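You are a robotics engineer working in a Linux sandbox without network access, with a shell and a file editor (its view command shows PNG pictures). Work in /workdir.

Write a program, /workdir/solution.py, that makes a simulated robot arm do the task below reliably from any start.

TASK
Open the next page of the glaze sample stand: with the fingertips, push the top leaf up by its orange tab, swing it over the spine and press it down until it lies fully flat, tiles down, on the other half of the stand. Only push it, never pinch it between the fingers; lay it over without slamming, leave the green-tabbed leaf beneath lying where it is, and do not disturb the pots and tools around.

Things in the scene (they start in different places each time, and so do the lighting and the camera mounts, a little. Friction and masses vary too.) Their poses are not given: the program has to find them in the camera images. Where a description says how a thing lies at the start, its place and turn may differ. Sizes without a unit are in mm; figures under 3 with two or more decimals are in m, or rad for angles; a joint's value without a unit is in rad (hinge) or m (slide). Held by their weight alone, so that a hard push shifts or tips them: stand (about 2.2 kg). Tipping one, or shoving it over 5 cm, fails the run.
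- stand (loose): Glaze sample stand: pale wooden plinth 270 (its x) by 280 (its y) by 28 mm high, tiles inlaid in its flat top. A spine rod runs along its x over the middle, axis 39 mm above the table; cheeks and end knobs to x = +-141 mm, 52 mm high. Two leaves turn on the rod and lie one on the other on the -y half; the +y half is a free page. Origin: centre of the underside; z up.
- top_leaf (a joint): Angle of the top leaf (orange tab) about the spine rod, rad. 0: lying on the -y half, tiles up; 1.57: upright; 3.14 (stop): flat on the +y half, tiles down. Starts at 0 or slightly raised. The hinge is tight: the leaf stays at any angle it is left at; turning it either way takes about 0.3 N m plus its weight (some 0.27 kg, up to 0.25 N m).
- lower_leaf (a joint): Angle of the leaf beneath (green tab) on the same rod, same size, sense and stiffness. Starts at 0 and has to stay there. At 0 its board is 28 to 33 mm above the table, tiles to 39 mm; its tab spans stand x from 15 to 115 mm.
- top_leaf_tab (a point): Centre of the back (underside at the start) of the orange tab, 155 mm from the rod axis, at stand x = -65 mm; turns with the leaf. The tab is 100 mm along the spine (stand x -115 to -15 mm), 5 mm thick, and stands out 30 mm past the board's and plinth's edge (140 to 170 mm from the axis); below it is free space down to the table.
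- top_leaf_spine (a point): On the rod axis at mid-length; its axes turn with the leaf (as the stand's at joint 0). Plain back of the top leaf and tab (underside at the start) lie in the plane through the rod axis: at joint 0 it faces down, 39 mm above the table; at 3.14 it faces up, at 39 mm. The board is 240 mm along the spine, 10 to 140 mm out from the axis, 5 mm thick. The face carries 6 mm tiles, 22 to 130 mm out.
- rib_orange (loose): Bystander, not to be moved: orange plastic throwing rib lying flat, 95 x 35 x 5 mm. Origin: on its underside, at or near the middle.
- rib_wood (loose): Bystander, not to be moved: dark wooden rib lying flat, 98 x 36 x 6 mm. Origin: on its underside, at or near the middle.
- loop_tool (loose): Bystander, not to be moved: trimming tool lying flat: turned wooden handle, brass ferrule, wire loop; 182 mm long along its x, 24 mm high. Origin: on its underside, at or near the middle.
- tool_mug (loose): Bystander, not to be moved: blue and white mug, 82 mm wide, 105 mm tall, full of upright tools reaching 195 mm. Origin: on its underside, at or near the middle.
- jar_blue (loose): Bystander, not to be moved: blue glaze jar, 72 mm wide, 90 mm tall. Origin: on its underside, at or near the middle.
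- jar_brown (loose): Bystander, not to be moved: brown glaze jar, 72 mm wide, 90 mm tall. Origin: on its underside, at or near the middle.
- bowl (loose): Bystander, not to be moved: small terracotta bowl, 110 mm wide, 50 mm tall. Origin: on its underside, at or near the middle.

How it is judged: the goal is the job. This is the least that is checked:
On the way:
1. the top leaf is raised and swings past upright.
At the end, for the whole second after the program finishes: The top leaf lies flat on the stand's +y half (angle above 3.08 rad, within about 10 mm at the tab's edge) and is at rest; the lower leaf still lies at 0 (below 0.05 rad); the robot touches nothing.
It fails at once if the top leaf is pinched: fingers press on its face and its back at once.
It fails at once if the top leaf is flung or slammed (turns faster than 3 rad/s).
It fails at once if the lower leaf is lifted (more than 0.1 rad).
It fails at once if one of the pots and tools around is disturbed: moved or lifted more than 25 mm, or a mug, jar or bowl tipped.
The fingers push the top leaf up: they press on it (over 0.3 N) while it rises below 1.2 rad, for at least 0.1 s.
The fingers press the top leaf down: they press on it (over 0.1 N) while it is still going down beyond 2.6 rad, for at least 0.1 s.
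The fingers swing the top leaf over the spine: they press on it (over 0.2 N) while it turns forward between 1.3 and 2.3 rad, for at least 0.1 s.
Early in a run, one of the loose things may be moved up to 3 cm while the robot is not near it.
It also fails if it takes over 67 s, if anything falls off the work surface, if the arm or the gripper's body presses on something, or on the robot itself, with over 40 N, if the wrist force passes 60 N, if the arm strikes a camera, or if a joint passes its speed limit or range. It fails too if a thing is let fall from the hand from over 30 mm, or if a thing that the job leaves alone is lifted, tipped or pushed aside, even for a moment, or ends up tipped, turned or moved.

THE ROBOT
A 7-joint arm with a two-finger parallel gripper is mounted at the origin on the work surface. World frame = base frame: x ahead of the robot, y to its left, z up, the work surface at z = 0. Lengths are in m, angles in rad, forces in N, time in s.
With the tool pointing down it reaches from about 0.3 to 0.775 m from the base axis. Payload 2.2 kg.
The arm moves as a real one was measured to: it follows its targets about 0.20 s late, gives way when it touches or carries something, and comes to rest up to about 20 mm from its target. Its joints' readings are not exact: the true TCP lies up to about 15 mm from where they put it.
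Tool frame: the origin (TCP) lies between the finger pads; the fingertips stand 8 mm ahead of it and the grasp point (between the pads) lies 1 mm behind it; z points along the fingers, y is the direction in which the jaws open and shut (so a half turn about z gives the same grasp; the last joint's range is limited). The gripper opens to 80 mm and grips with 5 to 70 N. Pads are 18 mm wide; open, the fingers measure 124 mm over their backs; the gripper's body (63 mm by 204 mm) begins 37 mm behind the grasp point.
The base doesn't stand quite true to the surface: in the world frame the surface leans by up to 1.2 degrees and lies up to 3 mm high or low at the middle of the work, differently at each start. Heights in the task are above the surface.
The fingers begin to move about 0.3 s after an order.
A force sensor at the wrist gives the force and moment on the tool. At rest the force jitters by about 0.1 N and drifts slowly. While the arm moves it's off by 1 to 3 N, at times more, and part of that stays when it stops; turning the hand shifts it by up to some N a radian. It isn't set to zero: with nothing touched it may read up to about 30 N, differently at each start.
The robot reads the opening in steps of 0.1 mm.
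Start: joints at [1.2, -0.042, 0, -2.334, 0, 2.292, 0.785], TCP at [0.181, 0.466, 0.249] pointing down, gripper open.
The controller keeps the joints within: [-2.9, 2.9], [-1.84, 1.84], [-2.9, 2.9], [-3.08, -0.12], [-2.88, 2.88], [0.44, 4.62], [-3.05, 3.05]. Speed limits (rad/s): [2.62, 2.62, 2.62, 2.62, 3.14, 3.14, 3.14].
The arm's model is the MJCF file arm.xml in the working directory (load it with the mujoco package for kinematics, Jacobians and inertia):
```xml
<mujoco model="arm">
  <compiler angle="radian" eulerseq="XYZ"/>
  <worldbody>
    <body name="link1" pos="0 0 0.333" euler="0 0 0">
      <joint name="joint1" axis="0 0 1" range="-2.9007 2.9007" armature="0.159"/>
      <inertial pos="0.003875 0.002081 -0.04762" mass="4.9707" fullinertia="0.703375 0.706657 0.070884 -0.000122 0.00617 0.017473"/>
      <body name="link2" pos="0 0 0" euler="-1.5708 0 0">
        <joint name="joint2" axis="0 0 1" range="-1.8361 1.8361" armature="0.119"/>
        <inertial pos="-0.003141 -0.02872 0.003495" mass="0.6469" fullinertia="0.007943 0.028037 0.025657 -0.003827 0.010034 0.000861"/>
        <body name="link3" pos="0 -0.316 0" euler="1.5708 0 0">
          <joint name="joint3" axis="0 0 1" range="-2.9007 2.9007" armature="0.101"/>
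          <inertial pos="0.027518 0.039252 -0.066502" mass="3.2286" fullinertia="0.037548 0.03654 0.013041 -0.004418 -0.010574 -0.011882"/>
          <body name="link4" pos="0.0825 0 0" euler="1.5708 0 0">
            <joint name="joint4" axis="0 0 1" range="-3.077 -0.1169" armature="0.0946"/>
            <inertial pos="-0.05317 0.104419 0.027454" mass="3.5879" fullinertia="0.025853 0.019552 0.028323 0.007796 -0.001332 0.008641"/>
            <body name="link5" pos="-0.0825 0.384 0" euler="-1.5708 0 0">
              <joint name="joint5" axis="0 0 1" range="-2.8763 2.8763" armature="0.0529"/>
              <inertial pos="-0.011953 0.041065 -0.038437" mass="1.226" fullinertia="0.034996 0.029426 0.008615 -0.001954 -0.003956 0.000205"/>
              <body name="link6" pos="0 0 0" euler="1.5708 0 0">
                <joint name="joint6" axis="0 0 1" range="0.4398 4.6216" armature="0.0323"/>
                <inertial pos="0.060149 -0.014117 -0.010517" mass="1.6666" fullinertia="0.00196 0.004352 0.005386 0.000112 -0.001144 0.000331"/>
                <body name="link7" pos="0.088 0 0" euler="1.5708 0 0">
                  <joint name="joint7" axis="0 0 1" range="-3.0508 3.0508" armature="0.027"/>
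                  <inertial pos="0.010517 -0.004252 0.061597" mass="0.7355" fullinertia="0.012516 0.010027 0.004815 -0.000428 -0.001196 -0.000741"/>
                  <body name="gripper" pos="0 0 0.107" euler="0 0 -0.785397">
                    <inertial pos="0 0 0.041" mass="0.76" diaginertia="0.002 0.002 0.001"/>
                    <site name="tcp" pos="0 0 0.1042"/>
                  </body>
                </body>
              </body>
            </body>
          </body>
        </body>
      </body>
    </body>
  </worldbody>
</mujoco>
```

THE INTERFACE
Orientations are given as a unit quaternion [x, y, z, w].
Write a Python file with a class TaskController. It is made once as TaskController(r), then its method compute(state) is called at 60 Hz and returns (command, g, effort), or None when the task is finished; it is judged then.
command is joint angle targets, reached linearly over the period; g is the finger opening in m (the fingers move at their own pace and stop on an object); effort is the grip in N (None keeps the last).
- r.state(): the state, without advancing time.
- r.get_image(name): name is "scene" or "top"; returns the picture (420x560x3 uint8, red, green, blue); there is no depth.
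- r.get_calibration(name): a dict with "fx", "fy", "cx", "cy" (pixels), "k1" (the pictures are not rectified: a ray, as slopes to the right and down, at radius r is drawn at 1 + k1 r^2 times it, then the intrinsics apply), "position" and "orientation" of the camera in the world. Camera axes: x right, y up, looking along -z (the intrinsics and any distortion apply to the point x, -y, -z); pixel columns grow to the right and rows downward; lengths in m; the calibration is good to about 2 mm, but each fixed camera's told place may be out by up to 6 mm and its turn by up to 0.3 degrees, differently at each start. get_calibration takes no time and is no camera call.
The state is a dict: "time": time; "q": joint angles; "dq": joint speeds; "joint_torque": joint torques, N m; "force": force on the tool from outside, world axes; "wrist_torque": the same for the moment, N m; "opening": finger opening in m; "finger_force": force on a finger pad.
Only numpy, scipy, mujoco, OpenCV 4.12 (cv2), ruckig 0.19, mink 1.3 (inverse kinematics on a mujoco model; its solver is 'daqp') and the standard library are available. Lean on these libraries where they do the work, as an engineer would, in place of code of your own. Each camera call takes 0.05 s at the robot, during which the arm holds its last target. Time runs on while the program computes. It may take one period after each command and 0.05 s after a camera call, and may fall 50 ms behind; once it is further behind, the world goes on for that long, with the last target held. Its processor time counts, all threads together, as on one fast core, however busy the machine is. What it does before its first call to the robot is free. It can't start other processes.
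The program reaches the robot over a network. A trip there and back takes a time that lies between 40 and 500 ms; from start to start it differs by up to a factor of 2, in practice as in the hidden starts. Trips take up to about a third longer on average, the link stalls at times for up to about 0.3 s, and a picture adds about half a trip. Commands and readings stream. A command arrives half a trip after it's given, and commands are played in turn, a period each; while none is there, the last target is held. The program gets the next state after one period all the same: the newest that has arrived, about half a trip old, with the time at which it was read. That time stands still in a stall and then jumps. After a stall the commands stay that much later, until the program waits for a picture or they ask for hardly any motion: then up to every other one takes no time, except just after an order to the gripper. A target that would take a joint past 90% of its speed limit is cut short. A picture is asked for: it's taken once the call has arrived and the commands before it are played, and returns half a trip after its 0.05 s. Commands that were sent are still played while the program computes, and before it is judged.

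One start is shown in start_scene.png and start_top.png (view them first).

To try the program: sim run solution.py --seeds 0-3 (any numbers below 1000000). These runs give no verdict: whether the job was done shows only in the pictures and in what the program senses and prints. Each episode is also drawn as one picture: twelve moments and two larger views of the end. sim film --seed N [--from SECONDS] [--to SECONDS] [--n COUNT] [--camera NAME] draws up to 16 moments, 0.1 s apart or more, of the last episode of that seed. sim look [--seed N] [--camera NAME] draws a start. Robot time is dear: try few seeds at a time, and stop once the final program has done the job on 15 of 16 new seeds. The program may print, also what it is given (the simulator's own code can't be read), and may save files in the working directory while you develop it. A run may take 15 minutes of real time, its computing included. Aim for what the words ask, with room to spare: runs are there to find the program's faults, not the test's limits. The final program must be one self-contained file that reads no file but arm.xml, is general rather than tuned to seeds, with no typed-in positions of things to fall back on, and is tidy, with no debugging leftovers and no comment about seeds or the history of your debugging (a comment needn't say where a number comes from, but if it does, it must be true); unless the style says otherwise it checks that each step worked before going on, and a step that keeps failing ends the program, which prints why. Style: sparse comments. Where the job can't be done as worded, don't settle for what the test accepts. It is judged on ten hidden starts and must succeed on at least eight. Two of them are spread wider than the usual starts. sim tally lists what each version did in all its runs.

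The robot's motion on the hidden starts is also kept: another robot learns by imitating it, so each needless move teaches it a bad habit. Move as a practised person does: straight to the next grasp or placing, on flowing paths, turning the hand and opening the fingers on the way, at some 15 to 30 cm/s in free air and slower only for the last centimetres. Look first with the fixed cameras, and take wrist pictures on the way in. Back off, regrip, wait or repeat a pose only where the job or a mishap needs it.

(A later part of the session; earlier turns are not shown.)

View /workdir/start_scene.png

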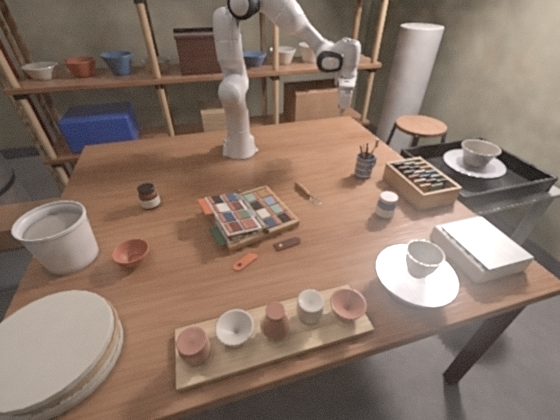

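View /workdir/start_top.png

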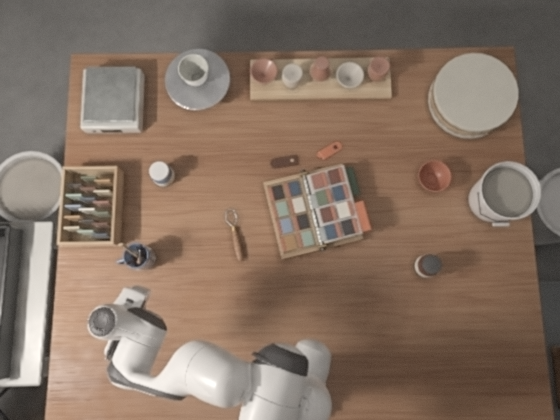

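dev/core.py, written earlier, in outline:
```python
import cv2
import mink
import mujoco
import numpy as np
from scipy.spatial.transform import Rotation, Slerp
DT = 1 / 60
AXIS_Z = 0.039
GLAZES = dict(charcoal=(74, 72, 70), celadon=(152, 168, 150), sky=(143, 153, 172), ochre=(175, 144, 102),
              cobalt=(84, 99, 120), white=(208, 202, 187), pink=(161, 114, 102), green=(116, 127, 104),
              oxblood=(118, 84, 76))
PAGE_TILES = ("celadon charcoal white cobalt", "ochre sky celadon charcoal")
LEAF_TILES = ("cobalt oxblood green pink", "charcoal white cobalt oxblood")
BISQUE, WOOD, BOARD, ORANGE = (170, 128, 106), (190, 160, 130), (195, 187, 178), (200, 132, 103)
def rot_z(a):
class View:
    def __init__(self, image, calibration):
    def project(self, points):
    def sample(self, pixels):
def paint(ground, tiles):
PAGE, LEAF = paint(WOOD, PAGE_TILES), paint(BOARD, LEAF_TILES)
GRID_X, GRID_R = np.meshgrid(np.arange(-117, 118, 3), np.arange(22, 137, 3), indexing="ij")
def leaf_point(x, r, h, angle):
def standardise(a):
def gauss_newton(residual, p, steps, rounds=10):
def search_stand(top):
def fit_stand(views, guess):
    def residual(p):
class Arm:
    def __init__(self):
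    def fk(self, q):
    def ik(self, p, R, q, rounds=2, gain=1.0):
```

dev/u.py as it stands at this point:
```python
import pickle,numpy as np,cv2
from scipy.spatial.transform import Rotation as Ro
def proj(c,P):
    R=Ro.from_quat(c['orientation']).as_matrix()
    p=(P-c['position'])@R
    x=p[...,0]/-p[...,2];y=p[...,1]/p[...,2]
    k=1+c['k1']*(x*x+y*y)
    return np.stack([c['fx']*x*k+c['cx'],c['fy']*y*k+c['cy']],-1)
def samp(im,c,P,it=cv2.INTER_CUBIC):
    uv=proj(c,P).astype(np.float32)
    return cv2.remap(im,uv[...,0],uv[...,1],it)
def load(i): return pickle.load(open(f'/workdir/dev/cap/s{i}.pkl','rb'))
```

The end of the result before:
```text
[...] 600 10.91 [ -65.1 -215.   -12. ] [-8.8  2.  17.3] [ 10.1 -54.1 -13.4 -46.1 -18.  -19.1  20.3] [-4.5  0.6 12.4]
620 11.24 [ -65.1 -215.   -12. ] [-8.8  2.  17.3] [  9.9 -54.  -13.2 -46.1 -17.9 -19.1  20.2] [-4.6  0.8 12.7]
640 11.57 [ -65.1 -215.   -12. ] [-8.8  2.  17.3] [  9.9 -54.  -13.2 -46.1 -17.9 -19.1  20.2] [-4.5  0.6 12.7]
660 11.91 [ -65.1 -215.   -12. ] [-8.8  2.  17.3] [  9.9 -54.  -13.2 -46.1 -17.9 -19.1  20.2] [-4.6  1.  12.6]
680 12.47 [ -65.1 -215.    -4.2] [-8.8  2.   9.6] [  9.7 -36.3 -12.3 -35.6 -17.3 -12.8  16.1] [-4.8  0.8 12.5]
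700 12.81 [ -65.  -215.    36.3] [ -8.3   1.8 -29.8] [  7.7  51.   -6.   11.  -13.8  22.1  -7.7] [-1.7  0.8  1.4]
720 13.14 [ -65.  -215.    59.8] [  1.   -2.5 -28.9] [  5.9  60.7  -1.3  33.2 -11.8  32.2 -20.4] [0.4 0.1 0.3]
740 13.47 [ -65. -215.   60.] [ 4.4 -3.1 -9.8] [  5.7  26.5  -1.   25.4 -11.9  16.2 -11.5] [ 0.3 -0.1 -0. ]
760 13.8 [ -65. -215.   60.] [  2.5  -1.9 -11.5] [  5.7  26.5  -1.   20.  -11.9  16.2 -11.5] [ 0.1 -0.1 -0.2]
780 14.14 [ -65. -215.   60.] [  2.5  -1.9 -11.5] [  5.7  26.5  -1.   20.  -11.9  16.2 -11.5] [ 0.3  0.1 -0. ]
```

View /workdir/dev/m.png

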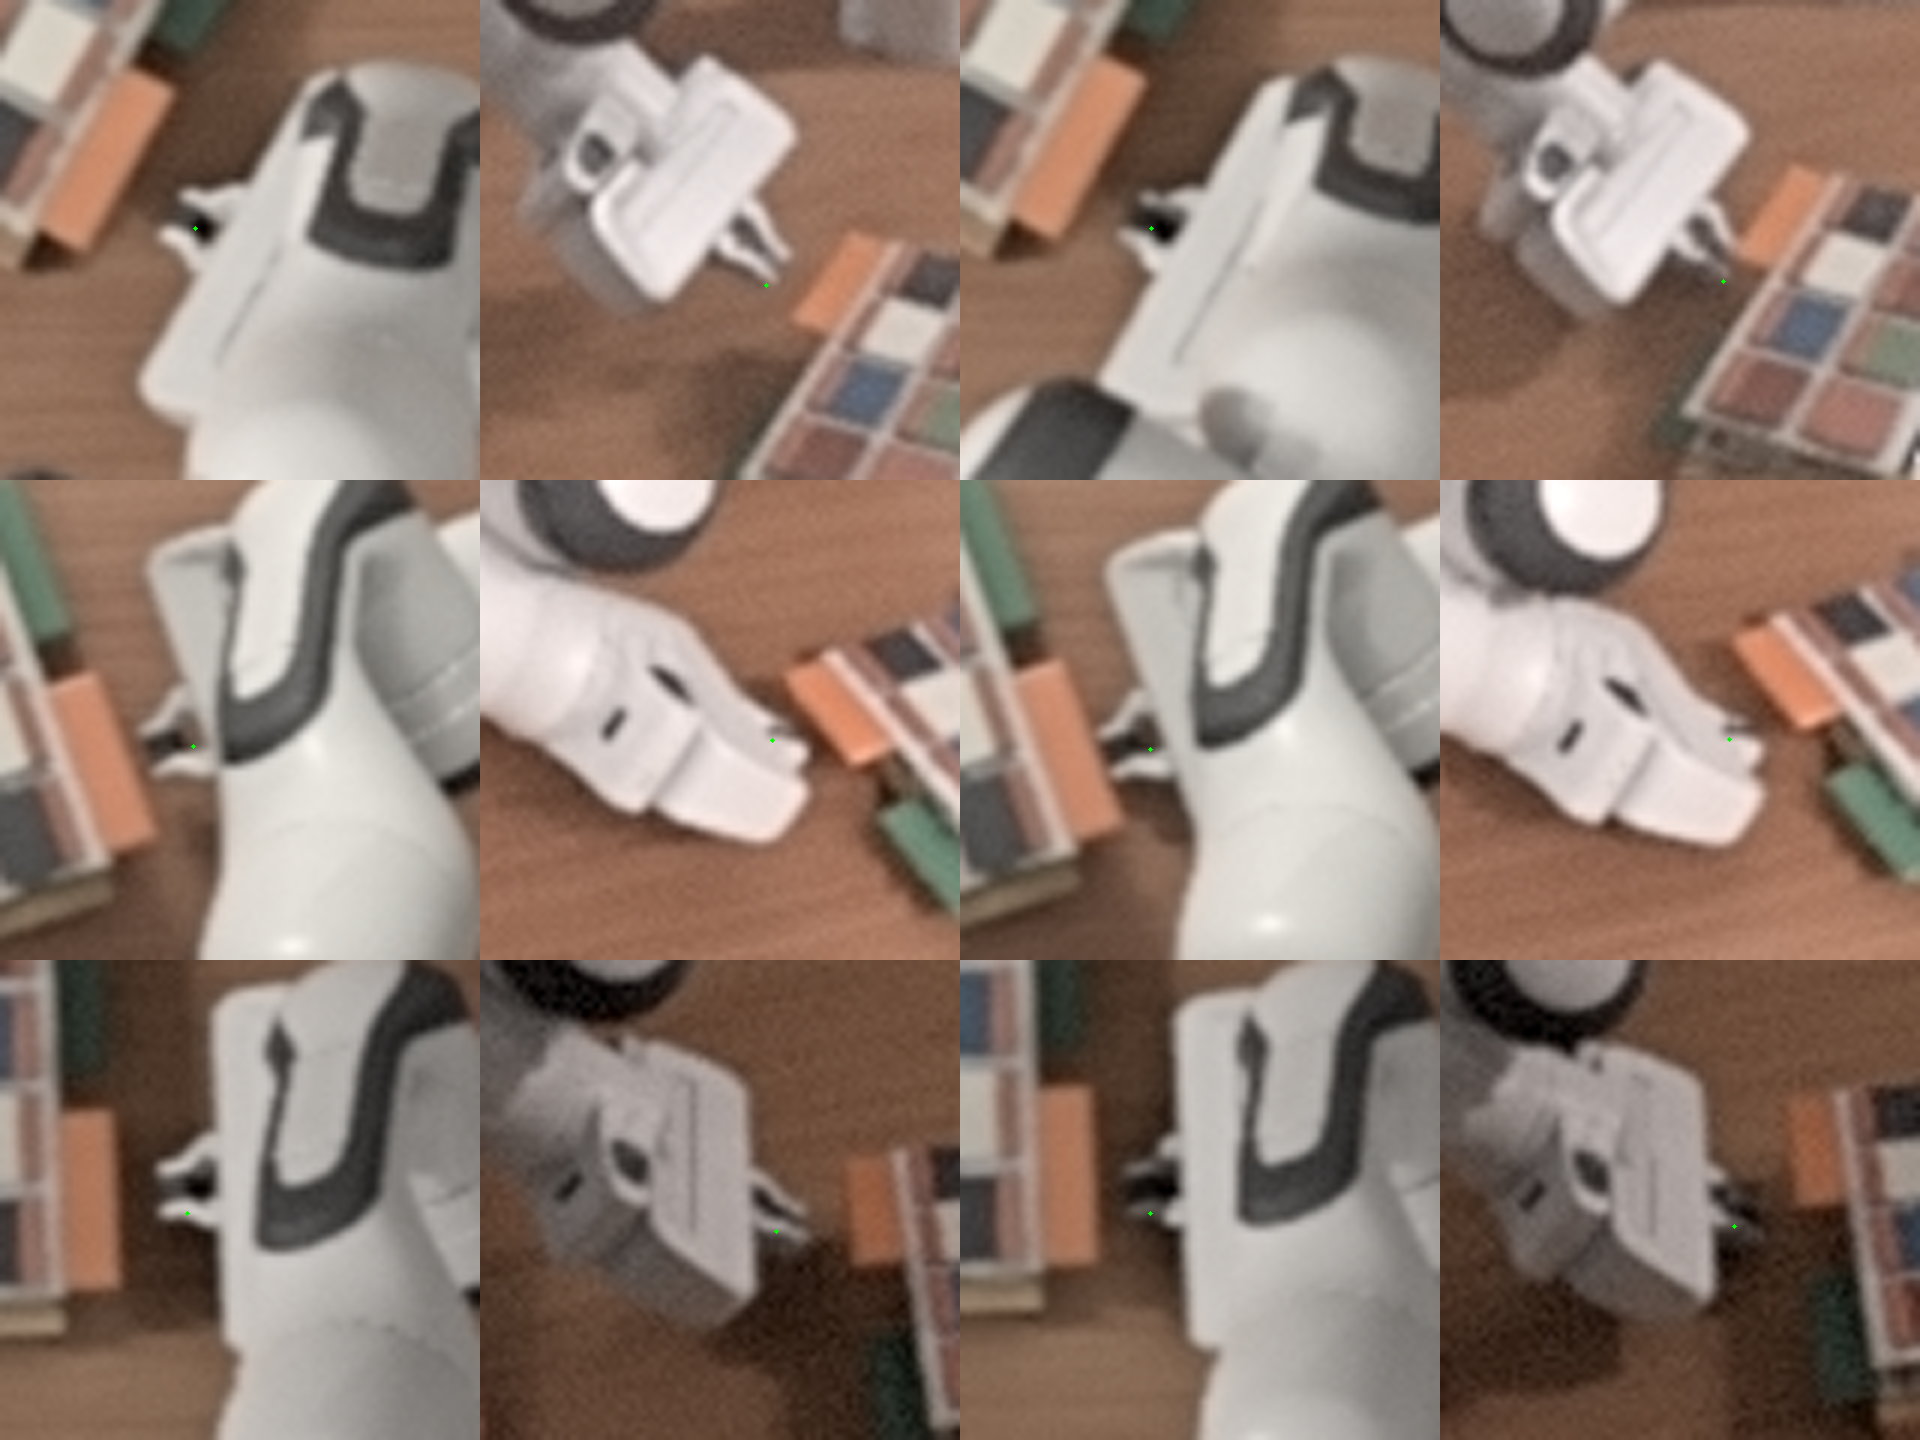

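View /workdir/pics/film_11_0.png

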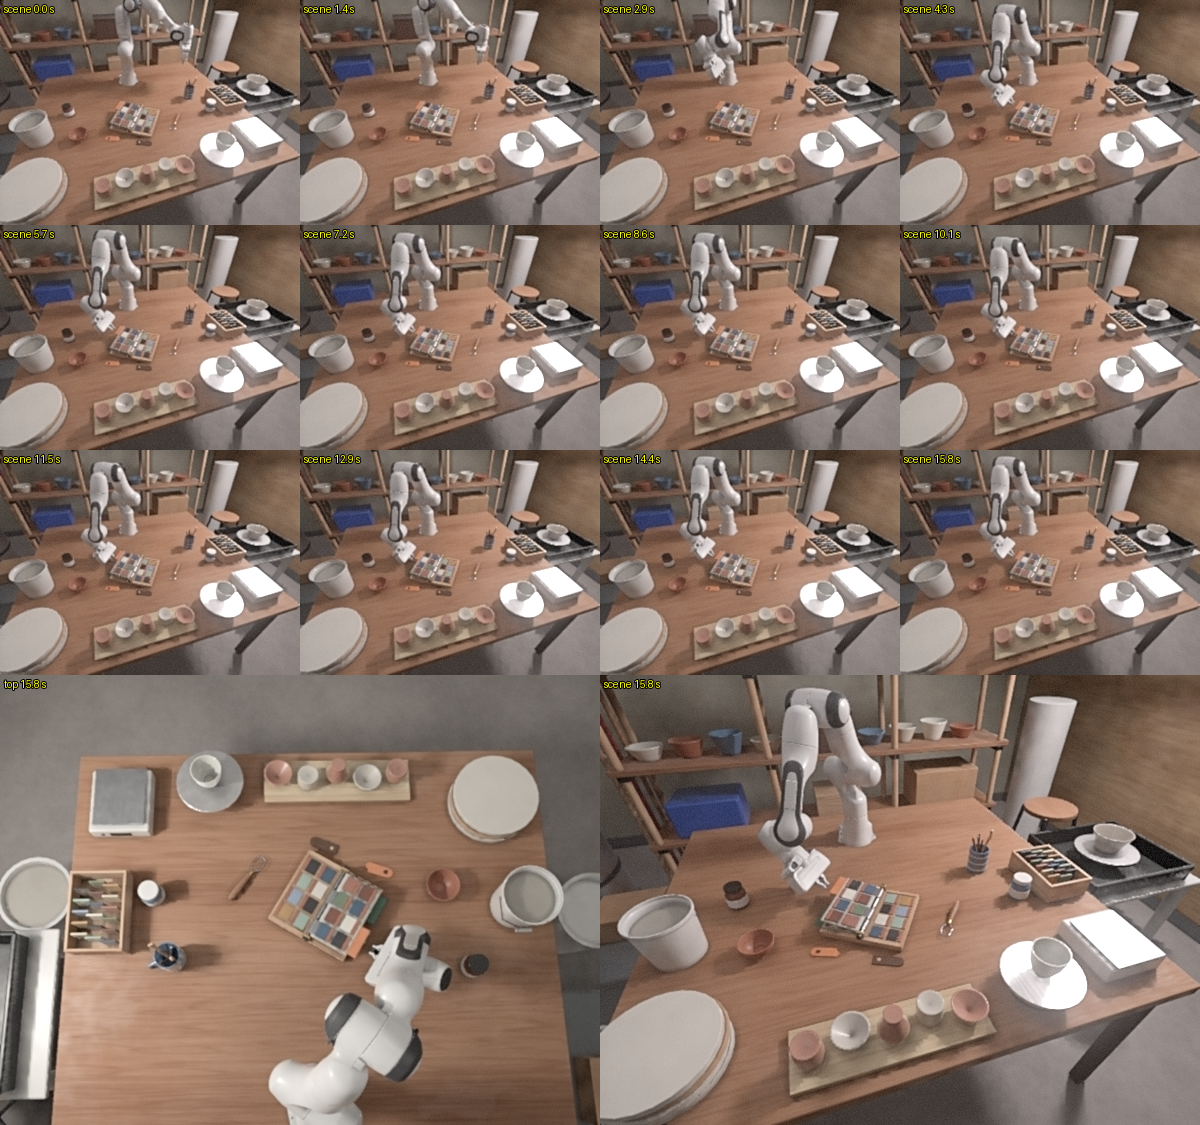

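```bash
cd /workdir/dev; cat > v2.py <<'E'
from core import *;import pickle
np.set_printoptions(precision=4,suppress=True,linewidth=200)
A=Arm();rows=[];D=[]
for f in('185587','197736','172446'):
    p,log,pics=pickle.load(open(f'cap/h{f}.pkl','rb'));row=[];D.append(log)
    print(p,fit_stand([View(*pics[1][n]) for n in('top','scene')],p))
    for d in pics[1:]:
        P,R=A.fk(d['st']['q']);v=View(*d['top'])
        z,y=np.meshgrid(np.arange(50,-70,-.25)*1e-3,np.arange(-60,60,.25)*1e-3,indexing='ij')
        row.append(v.sample(v.project(P+np.dstack([0*z+.009,y,z])@R.T)).clip(0,255).astype(np.uint8))
    rows.append(np.hstack(row))
    t=np.array([s['time'] for _,s in log]);print('dt',np.unique(np.diff(t).round(3),return_counts=True))
cv2.imwrite('m.png',np.vstack(rows)[...,::-1])
for j in range(7):
  for log in D:
    best=[]
    for lag in range(0,12):
        k=np.r_[20:295,325:420,700:780];qc=np.array([l[0] for l in log]);q=np.array([l[1]['q'] for l in log]);dq=np.array([l[1]['dq'] for l in log])
        from scipy.ndimage import gaussian_filter1d as g
        ddq=g(dq,3,axis=0,order=1)*60
        k=k[abs(dq[k,j])>.015];X=np.c_[dq[k,j],np.sign(dq[k,j]),k*0+1,ddq[k,j]];y=qc[k-lag,j]-q[k,j];c=np.linalg.lstsq(X,y)[0];best.append((np.std(y-X@c).round(4),lag,c))
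    print(j,min(best,key=lambda b:b[0]),best[5])
E
python v2.py
cd ..; for s in $(seq 32 99); do sim look --seed $s --camera top >/dev/null; done; cd dev; cat > v3.py <<'E'
from core import *;from u import load
cal=load(2)['top'][1];out=[]
for i in list(range(1,7))+list(range(8,100)):
    im=cv2.imread(f'../pics/look_{i}.png')[...,::-1];v=View(im,cal);s,x,y,a=search_stand(v)
    X,Y=np.meshgrid(np.arange(.3,-.4,-.005),np.arange(.2,-.55,-.005),indexing='ij')
    c=v.sample(v.project(np.dstack([X,Y,0*X+.07])@rot_z(a).T+[x,y,0]));out.append(c);print(i-1 if i<8 else i,round(s,2),round(x,2),round(y,2),round(np.degrees(a)),end=' | ')
o=np.array(out);g=o.mean(-1);g/=np.median(g,(1,2),keepdims=True);red=o[...,0]/o[...,1];red/=np.median(red,(1,2),keepdims=True)
m=np.hstack([g.min(0)*200,(red.max(0)-1)*500]).clip(0,255).astype(np.uint8);m=cv2.cvtColor(cv2.resize(m,None,fx=5,fy=5),cv2.COLOR_GRAY2BGR)
for off in(0,750):
  cv2.rectangle(m,(off+400,300+65-102),(off+480,300+65+102),(0,255,0));cv2.rectangle(m,(off+480,300+65-44),(off+525,300+65+44),(0,255,0))
cv2.imwrite('z.png',m)
E
python v3.py
```

View /workdir/dev/m.png

View /workdir/dev/z.png

```text
[ 0.5736 -0.0495  0.0107 -0.5429  0.1347 -0.7882] (array([ 0.5736, -0.0495,  0.0106, -0.5426,  0.1332, -0.8009]), np.float32(0.42727944))
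dt (array([0.   , 0.008, 0.017, 0.025, 0.067, 0.242, 0.25 , 0.467]), array([  3,  70, 636,  70,   1,   1,   2,   1]))
[ 0.5314  0.0003 -0.0119  0.283   0.0295 -2.6859] (array([ 0.5314,  0.0003, -0.0118,  0.2842,  0.0308, -2.6556]), np.float32(0.44736555))
dt (array([0.008, 0.017, 0.025, 0.242, 0.25 , 0.558]), array([ 66, 648,  66,   1,   2,   1]))
[ 0.6329 -0.0329  0.0021 -0.045   0.0936  0.3172] (array([ 0.6328, -0.0329,  0.0021, -0.0456,  0.0926,  0.3247]), np.float32(0.37592882))
dt (array([0.008, 0.017, 0.025, 0.242, 0.25 , 0.467]), array([117, 546, 117,   1,   2,   1]))
0 (np.float64(0.0057), 4, array([ 0.1618,  0.0102, -0.0102,  0.0116])) (np.float64(0.0058), 5, array([ 0.146,  0.01 , -0.01 ,  0.009]))
0 (np.float64(0.0032), 6, array([ 0.134 ,  0.0086, -0.0086,  0.0022])) (np.float64(0.0033), 5, array([ 0.1504,  0.0087, -0.0087,  0.0045]))
0 (np.float64(0.0032), 8, array([ 0.1002,  0.009 , -0.009 , -0.0025])) (np.float64(0.0035), 5, array([ 0.15  ,  0.0091, -0.0091,  0.0037]))
1 (np.float64(0.0053), 5, array([ 0.2259,  0.0172, -0.0125,  0.0262])) (np.float64(0.0053), 5, array([ 0.2259,  0.0172, -0.0125,  0.0262]))
1 (np.float64(0.0043), 5, array([ 0.2174,  0.0199, -0.0107,  0.0238])) (np.float64(0.0043), 5, array([ 0.2174,  0.0199, -0.0107,  0.0238]))
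1 (np.float64(0.0049), 5, array([ 0.2181,  0.0192, -0.0102,  0.024 ])) (np.float64(0.0049), 5, array([ 0.2181,  0.0192, -0.0102,  0.024 ]))
2 (np.float64(0.0031), 1, array([0.1791, 0.0092, 0.0104, 0.0168])) (np.float64(0.0032), 5, array([0.1224, 0.0086, 0.011 , 0.0074]))
2 (np.float64(0.003), 5, array([0.1479, 0.0052, 0.0134, 0.0119])) (np.float64(0.003), 5, array([0.1479, 0.0052, 0.0134, 0.0119]))
2 (np.float64(0.0031), 3, array([0.1695, 0.0064, 0.0132, 0.0165])) (np.float64(0.0031), 5, array([0.143 , 0.006 , 0.0134, 0.0118]))
3 (np.float64(0.0043), 6, array([0.2243, 0.0141, 0.0031, 0.0213])) (np.float64(0.0045), 5, array([0.2387, 0.0144, 0.0031, 0.0253]))
3 (np.float64(0.0057), 7, array([0.1913, 0.0218, 0.0048, 0.0098])) (np.float64(0.0061), 5, array([0.222 , 0.0222, 0.0051, 0.0172]))
3 (np.float64(0.007), 8, array([0.1787, 0.0214, 0.003 , 0.0065])) (np.float64(0.0078), 5, array([0.2257, 0.0217, 0.0034, 0.0172]))
4 (np.float64(0.0023), 7, array([0.1254, 0.0205, 0.0016, 0.0066])) (np.float64(0.0025), 5, array([0.1577, 0.0204, 0.002 , 0.0113]))
4 (np.float64(0.0022), 8, array([0.125 , 0.01  , 0.01  , 0.0039])) (np.float64(0.0024), 5, array([0.1736, 0.0101, 0.0101, 0.0111]))
4 (np.float64(0.0029), 7, array([0.1375, 0.0095, 0.0095, 0.0068])) (np.float64(0.003), 5, array([0.1693, 0.0096, 0.0096, 0.0117]))
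5 (np.float64(0.0059), 9, array([ 0.2603,  0.017 ,  0.0006, -0.0014])) (np.float64(0.0066), 5, array([0.3234, 0.0167, 0.0006, 0.0083]))
5 (np.float64(0.0042), 6, array([ 0.1781,  0.0281, -0.0014, -0.0132])) (np.float64(0.0043), 5, array([ 0.1955,  0.028 , -0.0014, -0.0099]))
5 (np.float64(0.0063), 8, array([ 0.1491,  0.027 , -0.0002, -0.0057])) (np.float64(0.0066), 5, array([0.2016, 0.0268, 0.0001, 0.002 ]))
6 (np.float64(0.0034), 8, array([0.1176, 0.0231, 0.0029, 0.003 ])) (np.float64(0.0036), 5, array([0.1669, 0.0227, 0.0021, 0.01  ]))
6 (np.float64(0.0047), 9, array([ 0.1047,  0.0065, -0.0065,  0.0027])) (np.float64(0.0052), 5, array([ 0.1703,  0.0067, -0.0067,  0.0116]))
6 (np.float64(0.0052), 10, array([ 0.0876,  0.0124, -0.0011,  0.0007])) (np.float64(0.0056), 5, array([ 0.1695,  0.012 , -0.0021,  0.0112]))
0 0.71 0.58 -0.05 -30 | 1 0.78 0.54 -0.02 15 | 2 0.82 0.64 -0.03 0 | 3 0.82 0.58 -0.12 5 | 4 0.77 0.57 -0.06 -20 | 5 0.73 0.65 0.01 -25 | 8 0.74 0.45 0.21 40 | 9 0.82 0.52 -0.05 15 | 10 0.82 0.67 0.05 0 | 11 0.83 0.53 0.09 -5 | 12 0.81 0.64 0.15 -10 | 13 0.86 0.52 0.18 5 | 14 0.85 0.67 0.06 5 | 15 0.77 0.54 -0.06 -25 | 16 0.79 0.65 0.01 -15 | 17 0.79 0.62 -0.07 -5 | 18 0.68 0.62 0.09 -35 | 19 0.66 0.62 0.09 -45 | 20 0.84 0.6 -0.03 0 | 21 0.67 0.59 0.01 -45 | 22 0.77 0.54 0.01 -15 | 23 0.8 0.65 0.01 -15 | 24 0.85 0.47 -0.09 5 | 25 0.84 0.58 -0.01 0 | 26 0.84 0.58 -0.04 -5 | 27 0.84 0.71 -0.06 -5 | 28 0.84 0.53 0.15 0 | 29 0.83 0.56 -0.07 -5 | 30 0.75 0.47 0.08 30 | 31 0.83 0.59 -0.09 -10 | 32 0.81 0.52 0.08 10 | 33 0.82 0.64 0.01 -10 | 34 0.81 0.54 0.18 10 | 35 0.82 0.42 -0.09 -5 | 36 0.8 0.62 0.04 -15 | 37 0.75 0.58 -0.1 15 | 38 0.78 0.58 0.06 15 | 39 0.84 0.63 -0.04 5 | 40 0.74 0.61 -0.06 -25 | 41 0.8 0.55 0.03 0 | 42 0.77 0.53 0.06 10 | 43 0.81 0.51 -0.07 5 | 44 0.78 0.52 -0.12 30 | 45 0.71 0.54 -0.05 -15 | 46 0.78 0.53 -0.04 5 | 47 0.84 0.65 0.12 5 | 48 0.85 0.57 0.05 -5 | 49 0.79 0.57 -0.0 5 | 50 0.74 0.54 0.06 35 | 51 0.72 0.51 -0.1 -20 | 52 0.87 0.48 -0.02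 -5 | 53 0.71 0.53 0.1 30 | 54 0.76 0.49 -0.03 15 | 55 0.77 0.62 -0.03 -15 | 56 0.85 0.61 -0.04 5 | 57 0.77 0.67 0.01 -15 | 58 0.75 0.54 -0.0 -25 | 59 0.72 0.61 0.13 10 | 60 0.74 0.53 0.04 25 | 61 0.86 0.55 0.1 10 | 62 0.84 0.48 -0.03 5 | 63 0.76 0.55 0.09 -5 | 64 0.82 0.66 0.09 -10 | 65 0.69 0.61 0.02 -20 | 66 0.82 0.68 0.03 -15 | 67 0.76 0.57 -0.13 -30 | 68 0.77 0.55 0.17 0 | 69 0.82 0.56 -0.05 0 | 70 0.87 0.65 0.03 0 | 71 0.76 0.64 -0.08 15 | 72 0.79 0.55 -0.09 -20 | 73 0.73 0.64 0.01 40 | 74 0.78 0.62 0.11 20 | 75 0.87 0.49 -0.04 -5 | 76 0.81 0.53 0.01 5 | 77 0.82 0.68 -0.07 -15 | 78 0.83 0.59 0.07 15 | 79 0.73 0.48 -0.05 -10 | 80 0.85 0.6 -0.13 -15 | 81 0.68 0.65 0.05 25 | 82 0.8 0.61 -0.03 10 | 83 0.86 0.43 -0.13 -5 | 84 0.7 0.63 0.2 40 | 85 0.72 0.51 -0.07 -25 | 86 0.83 0.66 0.01 -10 | 87 0.84 0.53 0.05 0 | 88 0.81 0.61 0.11 -10 | 89 0.79 0.64 0.0 -10 | 90 0.74 0.61 0.05 -25 | 91 0.76 0.57 -0.0 -30 | 92 0.84 0.67 -0.13 10 | 93 0.77 0.68 0.07 10 | 94 0.82 0.53 0.13 5 | 95 0.8 0.68 0.13 -10 | 96 0.82 0.61 0.02 5 | 97 0.72 0.48 0.03 35 | 98 0.83 0.71 0.09 -5 | 99 0.74 0.63 0.15 20 |
```

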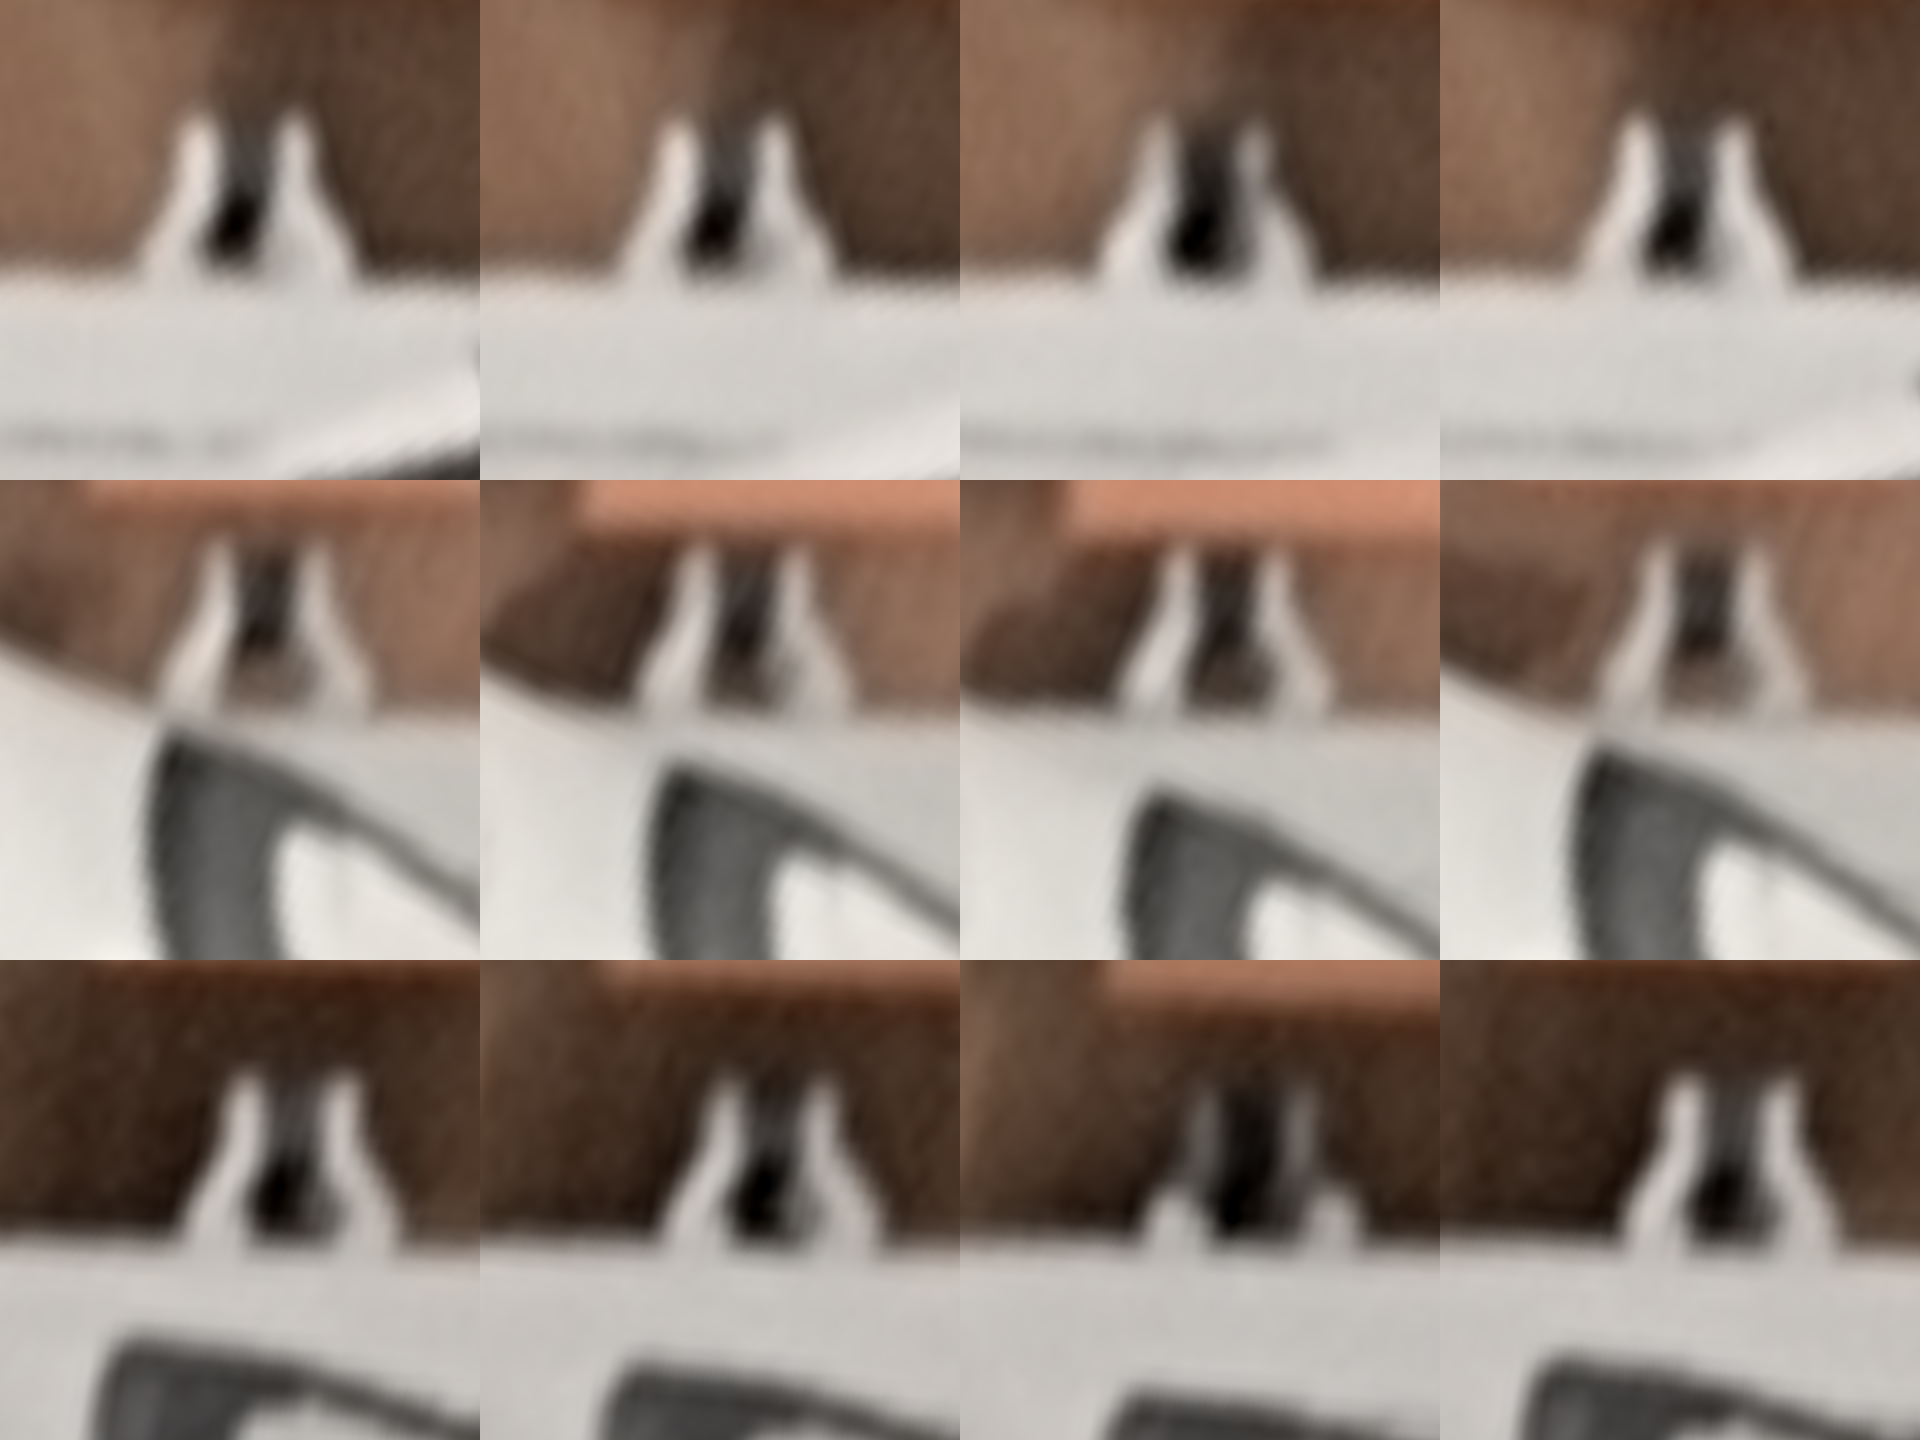

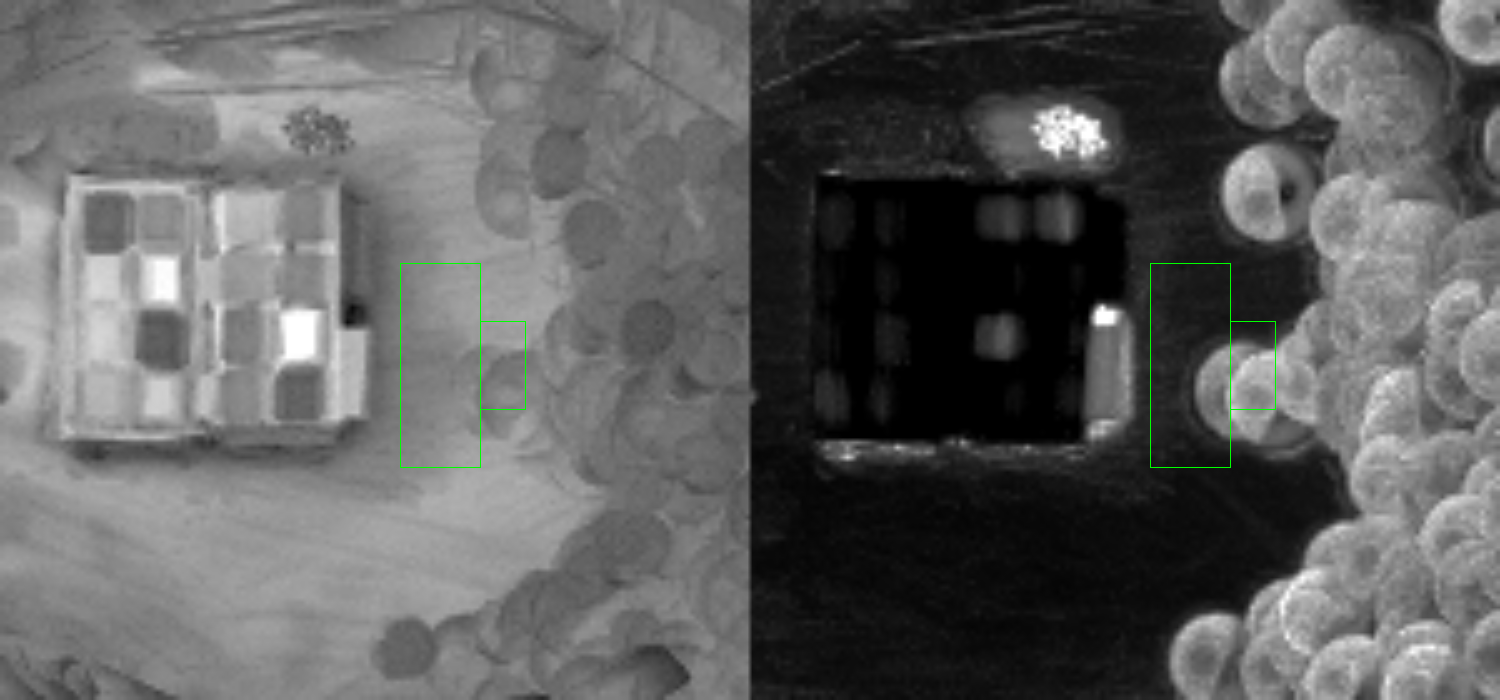

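```bash
cd /workdir/dev; cat > hand.py <<'E'
from core import *
def finger_template():
    t=np.full((48,72),.25,np.float32)
    for s in(1,-1):
        poly=np.array([(9,0),(14,0),(16,16),(26,38),(14,38),(7,20)])*[s,1]+[35.5,10]
        cv2.fillPoly(t,[np.round(poly*16).astype(np.int32)],1,shift=4)
    t[10:32,29:43]=.1
    return cv2.GaussianBlur(t,(0,0),2)[:44]
FT=finger_template()
def find_tip(v,P,R):
    z,y=np.meshgrid(np.arange(60,-70,-1)*1e-3,np.arange(-70,71)*1e-3,indexing='ij')
    pts=P+np.dstack([0*z+.009,y,z])@R.T
    b=v.sample(v.project(pts))[...,2]
    m=cv2.matchTemplate(b,FT,cv2.TM_CCOEFF_NORMED);_,s,_,(j,i)=cv2.minMaxLoc(m)
    m2=m.copy();m2[max(i-8,0):i+9,max(j-8,0):j+9]=-1
    return s,m2.max(),R@[0,y[i,j]+.0355,z[i,j]-.0095-.008]
E
cat > v4.py <<'E'
from hand import *;import pickle
np.set_printoptions(precision=1,suppress=True,linewidth=200)
A=Arm();rows=[]
for f,zt in(('185587',1.8),('197736',24.5),('172446',5.5)):
    p,log,pics=pickle.load(open(f'cap/h{f}.pkl','rb'));Rz=rot_z(p[3]);row=[]
    for d in pics[1:]:
        P,R=A.fk(d['st']['q']);v=View(*d['top']);s,s2,o=find_tip(v,P,R);ray=P+o-v.eye;ray/=ray[2]
        o=o+ray*((11-zt)*1e-3-o[2]);print(round(s,2),round(s2,2),Rz.T@o*1e3)
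        v=View(*d['scene']);u=v.project(P-R[:,2]*.04).round().astype(int);im=d['scene'][0][u[1]-30:u[1]+30,u[0]-30:u[0]+30]
        if len(row)%2: f_=im.astype(np.float32);im=np.repeat(((f_[...,2]/f_[...,0]-.45)*450).clip(0,255).astype(np.uint8)[...,None],3,2)
        c=cv2.resize(im,None,fx=8,fy=8,interpolation=cv2.INTER_CUBIC)
        for box in(((-.02,.02),(-.102,.102),(-.104,-.038)),((-.009,.009),(-.014,.014),(-.01,.008))):
          B=np.array(np.meshgrid(*box)).reshape(3,-1).T;t=(v.project(P+o+B@R.T)+[p[5],0]-u+30.5)*8
          for a in range(8):
            for b in(1,2,4):
              if a&b:cv2.line(c,t[a].astype(int).tolist(),t[a^b].astype(int).tolist(),(0,255,0))
        row.append(c)
    rows.append(np.hstack(row))
cv2.imwrite('m.png',np.vstack(rows)[...,::-1])
E
python v4.py
```

View /workdir/dev/m.png

```text
0.9 0.76 [-2.9 10.   9.2]
0.9 0.75 [-2.8  9.4  9.2]
0.83 0.68 [-2.6  8.7  9.2]
0.92 0.77 [-2.6  9.4  9.2]
0.93 0.77 [  5.2  19.3 -13.5]
0.88 0.7 [  4.4  17.1 -13.5]
0.87 0.68 [  5.5  17.4 -13.5]
0.93 0.78 [  4.5  19.5 -13.5]
0.94 0.78 [ 8.7 11.5  5.5]
0.93 0.78 [ 8.8 10.9  5.5]
0.85 0.71 [ 8.6 12.5  5.5]
0.94 0.79 [ 8.9 11.8  5.5]
/workdir/dev/v4.py:10: RuntimeWarning: invalid value encountered in divide
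  if len(row)%2: f_=im.astype(np.float32);im=np.repeat(((f_[...,2]/f_[...,0]-.45)*450).clip(0,255).astype(np.uint8)[...,None],3,2)
/workdir/dev/v4.py:10: RuntimeWarning: invalid value encountered in cast
  if len(row)%2: f_=im.astype(np.float32);im=np.repeat(((f_[...,2]/f_[...,0]-.45)*450).clip(0,255).astype(np.uint8)[...,None],3,2)
```

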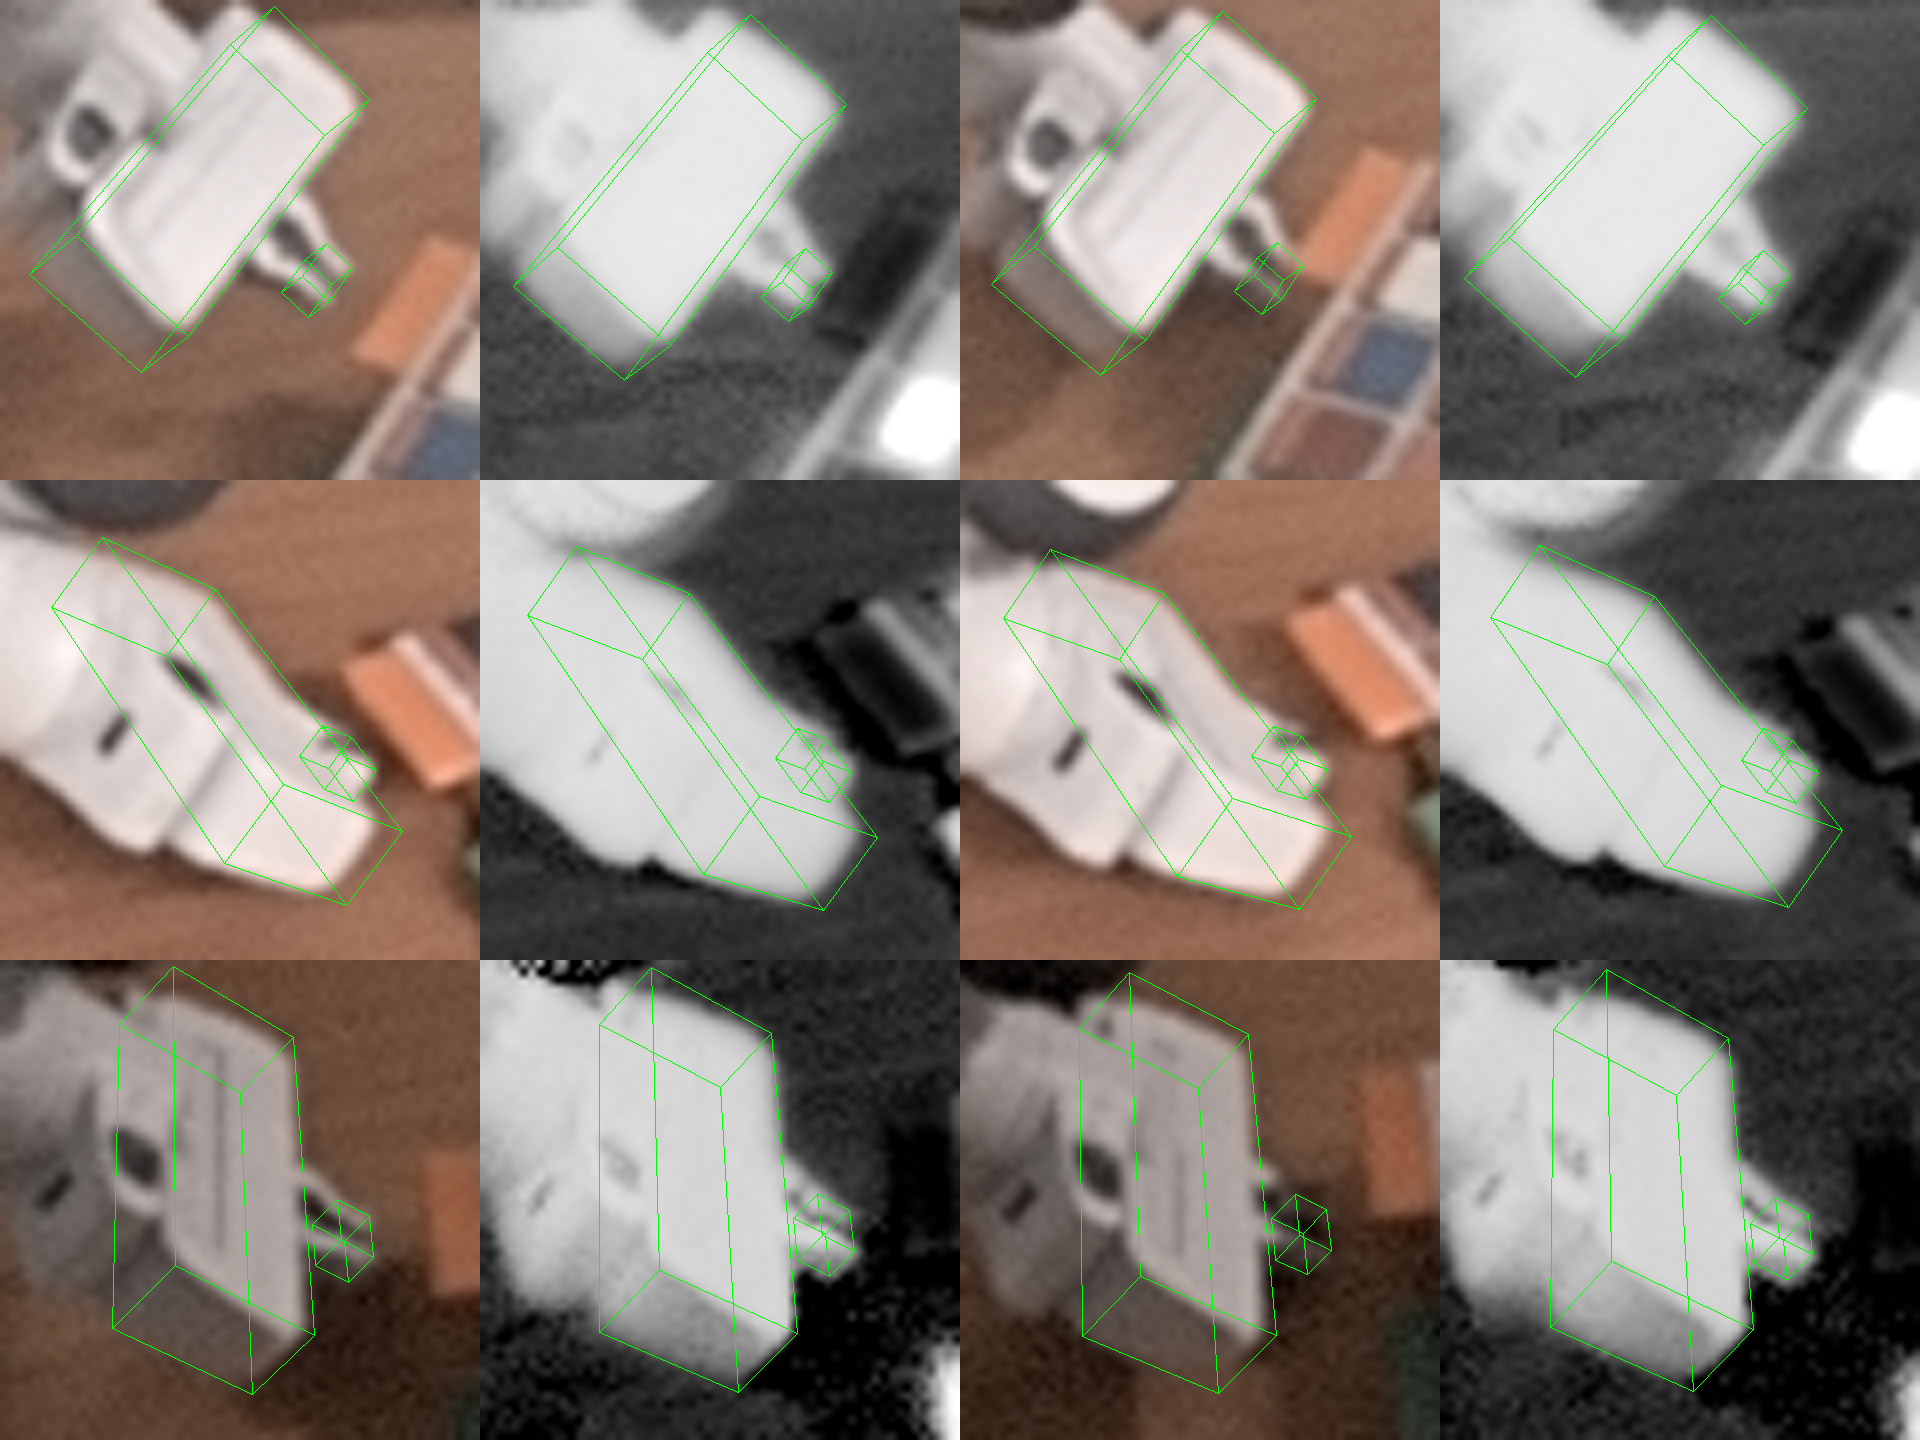

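```bash
cd /workdir/dev; cat > hand.py <<'E'
from core import *
def mirrored(*points):
    return np.array([(x * i, y * j, z) for x, y, z in points for i in (1, -1) for j in (1, -1)])
FINGERS = mirrored((0.009, 0.014, 0.008), (0.010, 0.026, -0.034))
BODY = mirrored((0.017, 0.096, -0.039), (0.019, 0.101, -0.048), (0.019, 0.099, -0.1), (0.029, 0.03, -0.1))
WRIST = mirrored((0.044, 0.018, -0.108), (0.018, 0.044, -0.108), (0.044, 0.018, -0.2), (0.018, 0.044, -0.2))

def spot_fingers(top, p, R):
    pattern = np.full((44, 72), 0.25, np.float32)
    for side in (1, -1):
        outline = np.array([(9, 0), (14, 0), (16, 16), (26, 38), (14, 38), (7, 20)]) * [side, 1] + [35.5, 10]
        cv2.fillPoly(pattern, [np.int32(outline * 16)], 1, shift=4)
    pattern[10:32, 29:43] = 0.1
    z, y = np.meshgrid(np.arange(65, -70, -1) / 1000, np.arange(-70, 71) / 1000, indexing="ij")
    blue = top.sample(top.project(p + np.dstack([np.full_like(z, 0.009), y, z]) @ R.T))[..., 2]
    match = cv2.matchTemplate(blue, cv2.GaussianBlur(pattern, (0, 0), 2), cv2.TM_CCOEFF_NORMED)
    _, score, _, (j, i) = cv2.minMaxLoc(match)
    return score, R @ [0, y[i, j] + 0.0355, z[i, j] - 0.0175]

def spot_body(scene, p, R):
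    zoom, half, play = 4, 160, 28
    centre = scene.project(p - 0.05 * R[:, 2])
    u, v = np.meshgrid(*2 * [np.arange(-half - play, half + play + 1) / zoom])
    colour = scene.sample(np.dstack([u, v]) + centre)
    greyness = np.clip((colour[..., 2] + 4) / (np.abs(colour[..., 0]) + 4), 0.6, 0.95)
    def draw(*solids):
        shape = np.zeros((2 * half + 1,) * 2, np.float32)
        for s in solids:
            corners = (scene.project(p + s @ R.T) - centre) * zoom + half
            cv2.fillConvexPoly(shape, cv2.convexHull(np.int32(corners * 16)), 1, shift=4)
        return shape
    front = BODY.copy(); front[:, 2] = np.maximum(front[:, 2], -0.075)
    shape = cv2.GaussianBlur(draw(FINGERS, BODY, WRIST), (0, 0), 3)
    mask = cv2.dilate(draw(FINGERS, front), np.ones((25, 25)))
    match = cv2.matchTemplate(greyness, shape, cv2.TM_CCOEFF_NORMED, mask=mask)
    _, score, _, at = cv2.minMaxLoc(match)
    return score, (np.array(at) - play) / zoom

def locate_hand(views, p, R, skew):
    top, scene = views
    s1, offset = spot_fingers(top, p, R)
    ray = (p + offset - top.eye) / (p + offset - top.eye)[2]
    p1 = p + offset - ray * offset[2]
    s2, shift = spot_body(scene, p1, R)
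    along = (scene.project(p1 + 0.01 * ray) - scene.project(p1)) / 0.01
    shift = shift - [skew, 0]
    rise = along @ shift / (along @ along)
    return p1 + rise * ray - p, s1, s2, shift - rise * along
E
cat > v5.py <<'E'
from hand import *;import pickle,time
np.set_printoptions(precision=1,suppress=True,linewidth=200)
A=Arm();rows=[]
for f,zt in(('185587',1.8),('197736',24.5),('172446',5.5)):
    p,log,pics=pickle.load(open(f'cap/h{f}.pkl','rb'));Rz=rot_z(p[3]);row=[]
    for d in pics[1:]:
        P,R=A.fk(d['st']['q']);t=time.process_time();o,s1,s2,e=locate_hand([View(*d['top']),View(*d['scene'])],P,R,p[5]);print(Rz.T@o*1e3,'touch',12-zt,round(s1,2),round(s2,2),e,round(time.process_time()-t,3))
E
python v5.py
```

```text
[-3.3  9.4 12.1] touch 10.2 0.89 0.94 [ 0.9 -0. ] 0.083
[-3.   8.7 11.2] touch 10.2 0.9 0.95 [ 0.6 -0. ] 0.02
[-3.   8.8 11.6] touch 10.2 0.83 0.92 [ 0.6 -0. ] 0.019
[-3.   8.8 12.1] touch 10.2 0.92 0.95 [ 0.9 -0. ] 0.019
[  5.2  19.2 -13.8] touch -12.5 0.93 0.93 [-0.9  0. ] 0.02
[  4.3  17.2 -13.2] touch -12.5 0.88 0.94 [-0.2  0. ] 0.019
[  5.3  17.6 -12.3] touch -12.5 0.87 0.94 [-0.4  0. ] 0.018
[  4.7  19.3 -14.8] touch -12.5 0.93 0.93 [-0.9  0. ] 0.018
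[ 8.7 11.5  5.8] touch 6.5 0.94 0.91 [ 0.2 -0. ] 0.019
[ 8.7 11.   5.9] touch 6.5 0.93 0.91 [ 0.5 -0. ] 0.018
[ 8.4 12.6  6.2] touch 6.5 0.85 0.88 [-0.3  0. ] 0.018
[ 9.2 10.9  4.8] touch 6.5 0.93 0.92 [ 0.5 -0. ] 0.018
```

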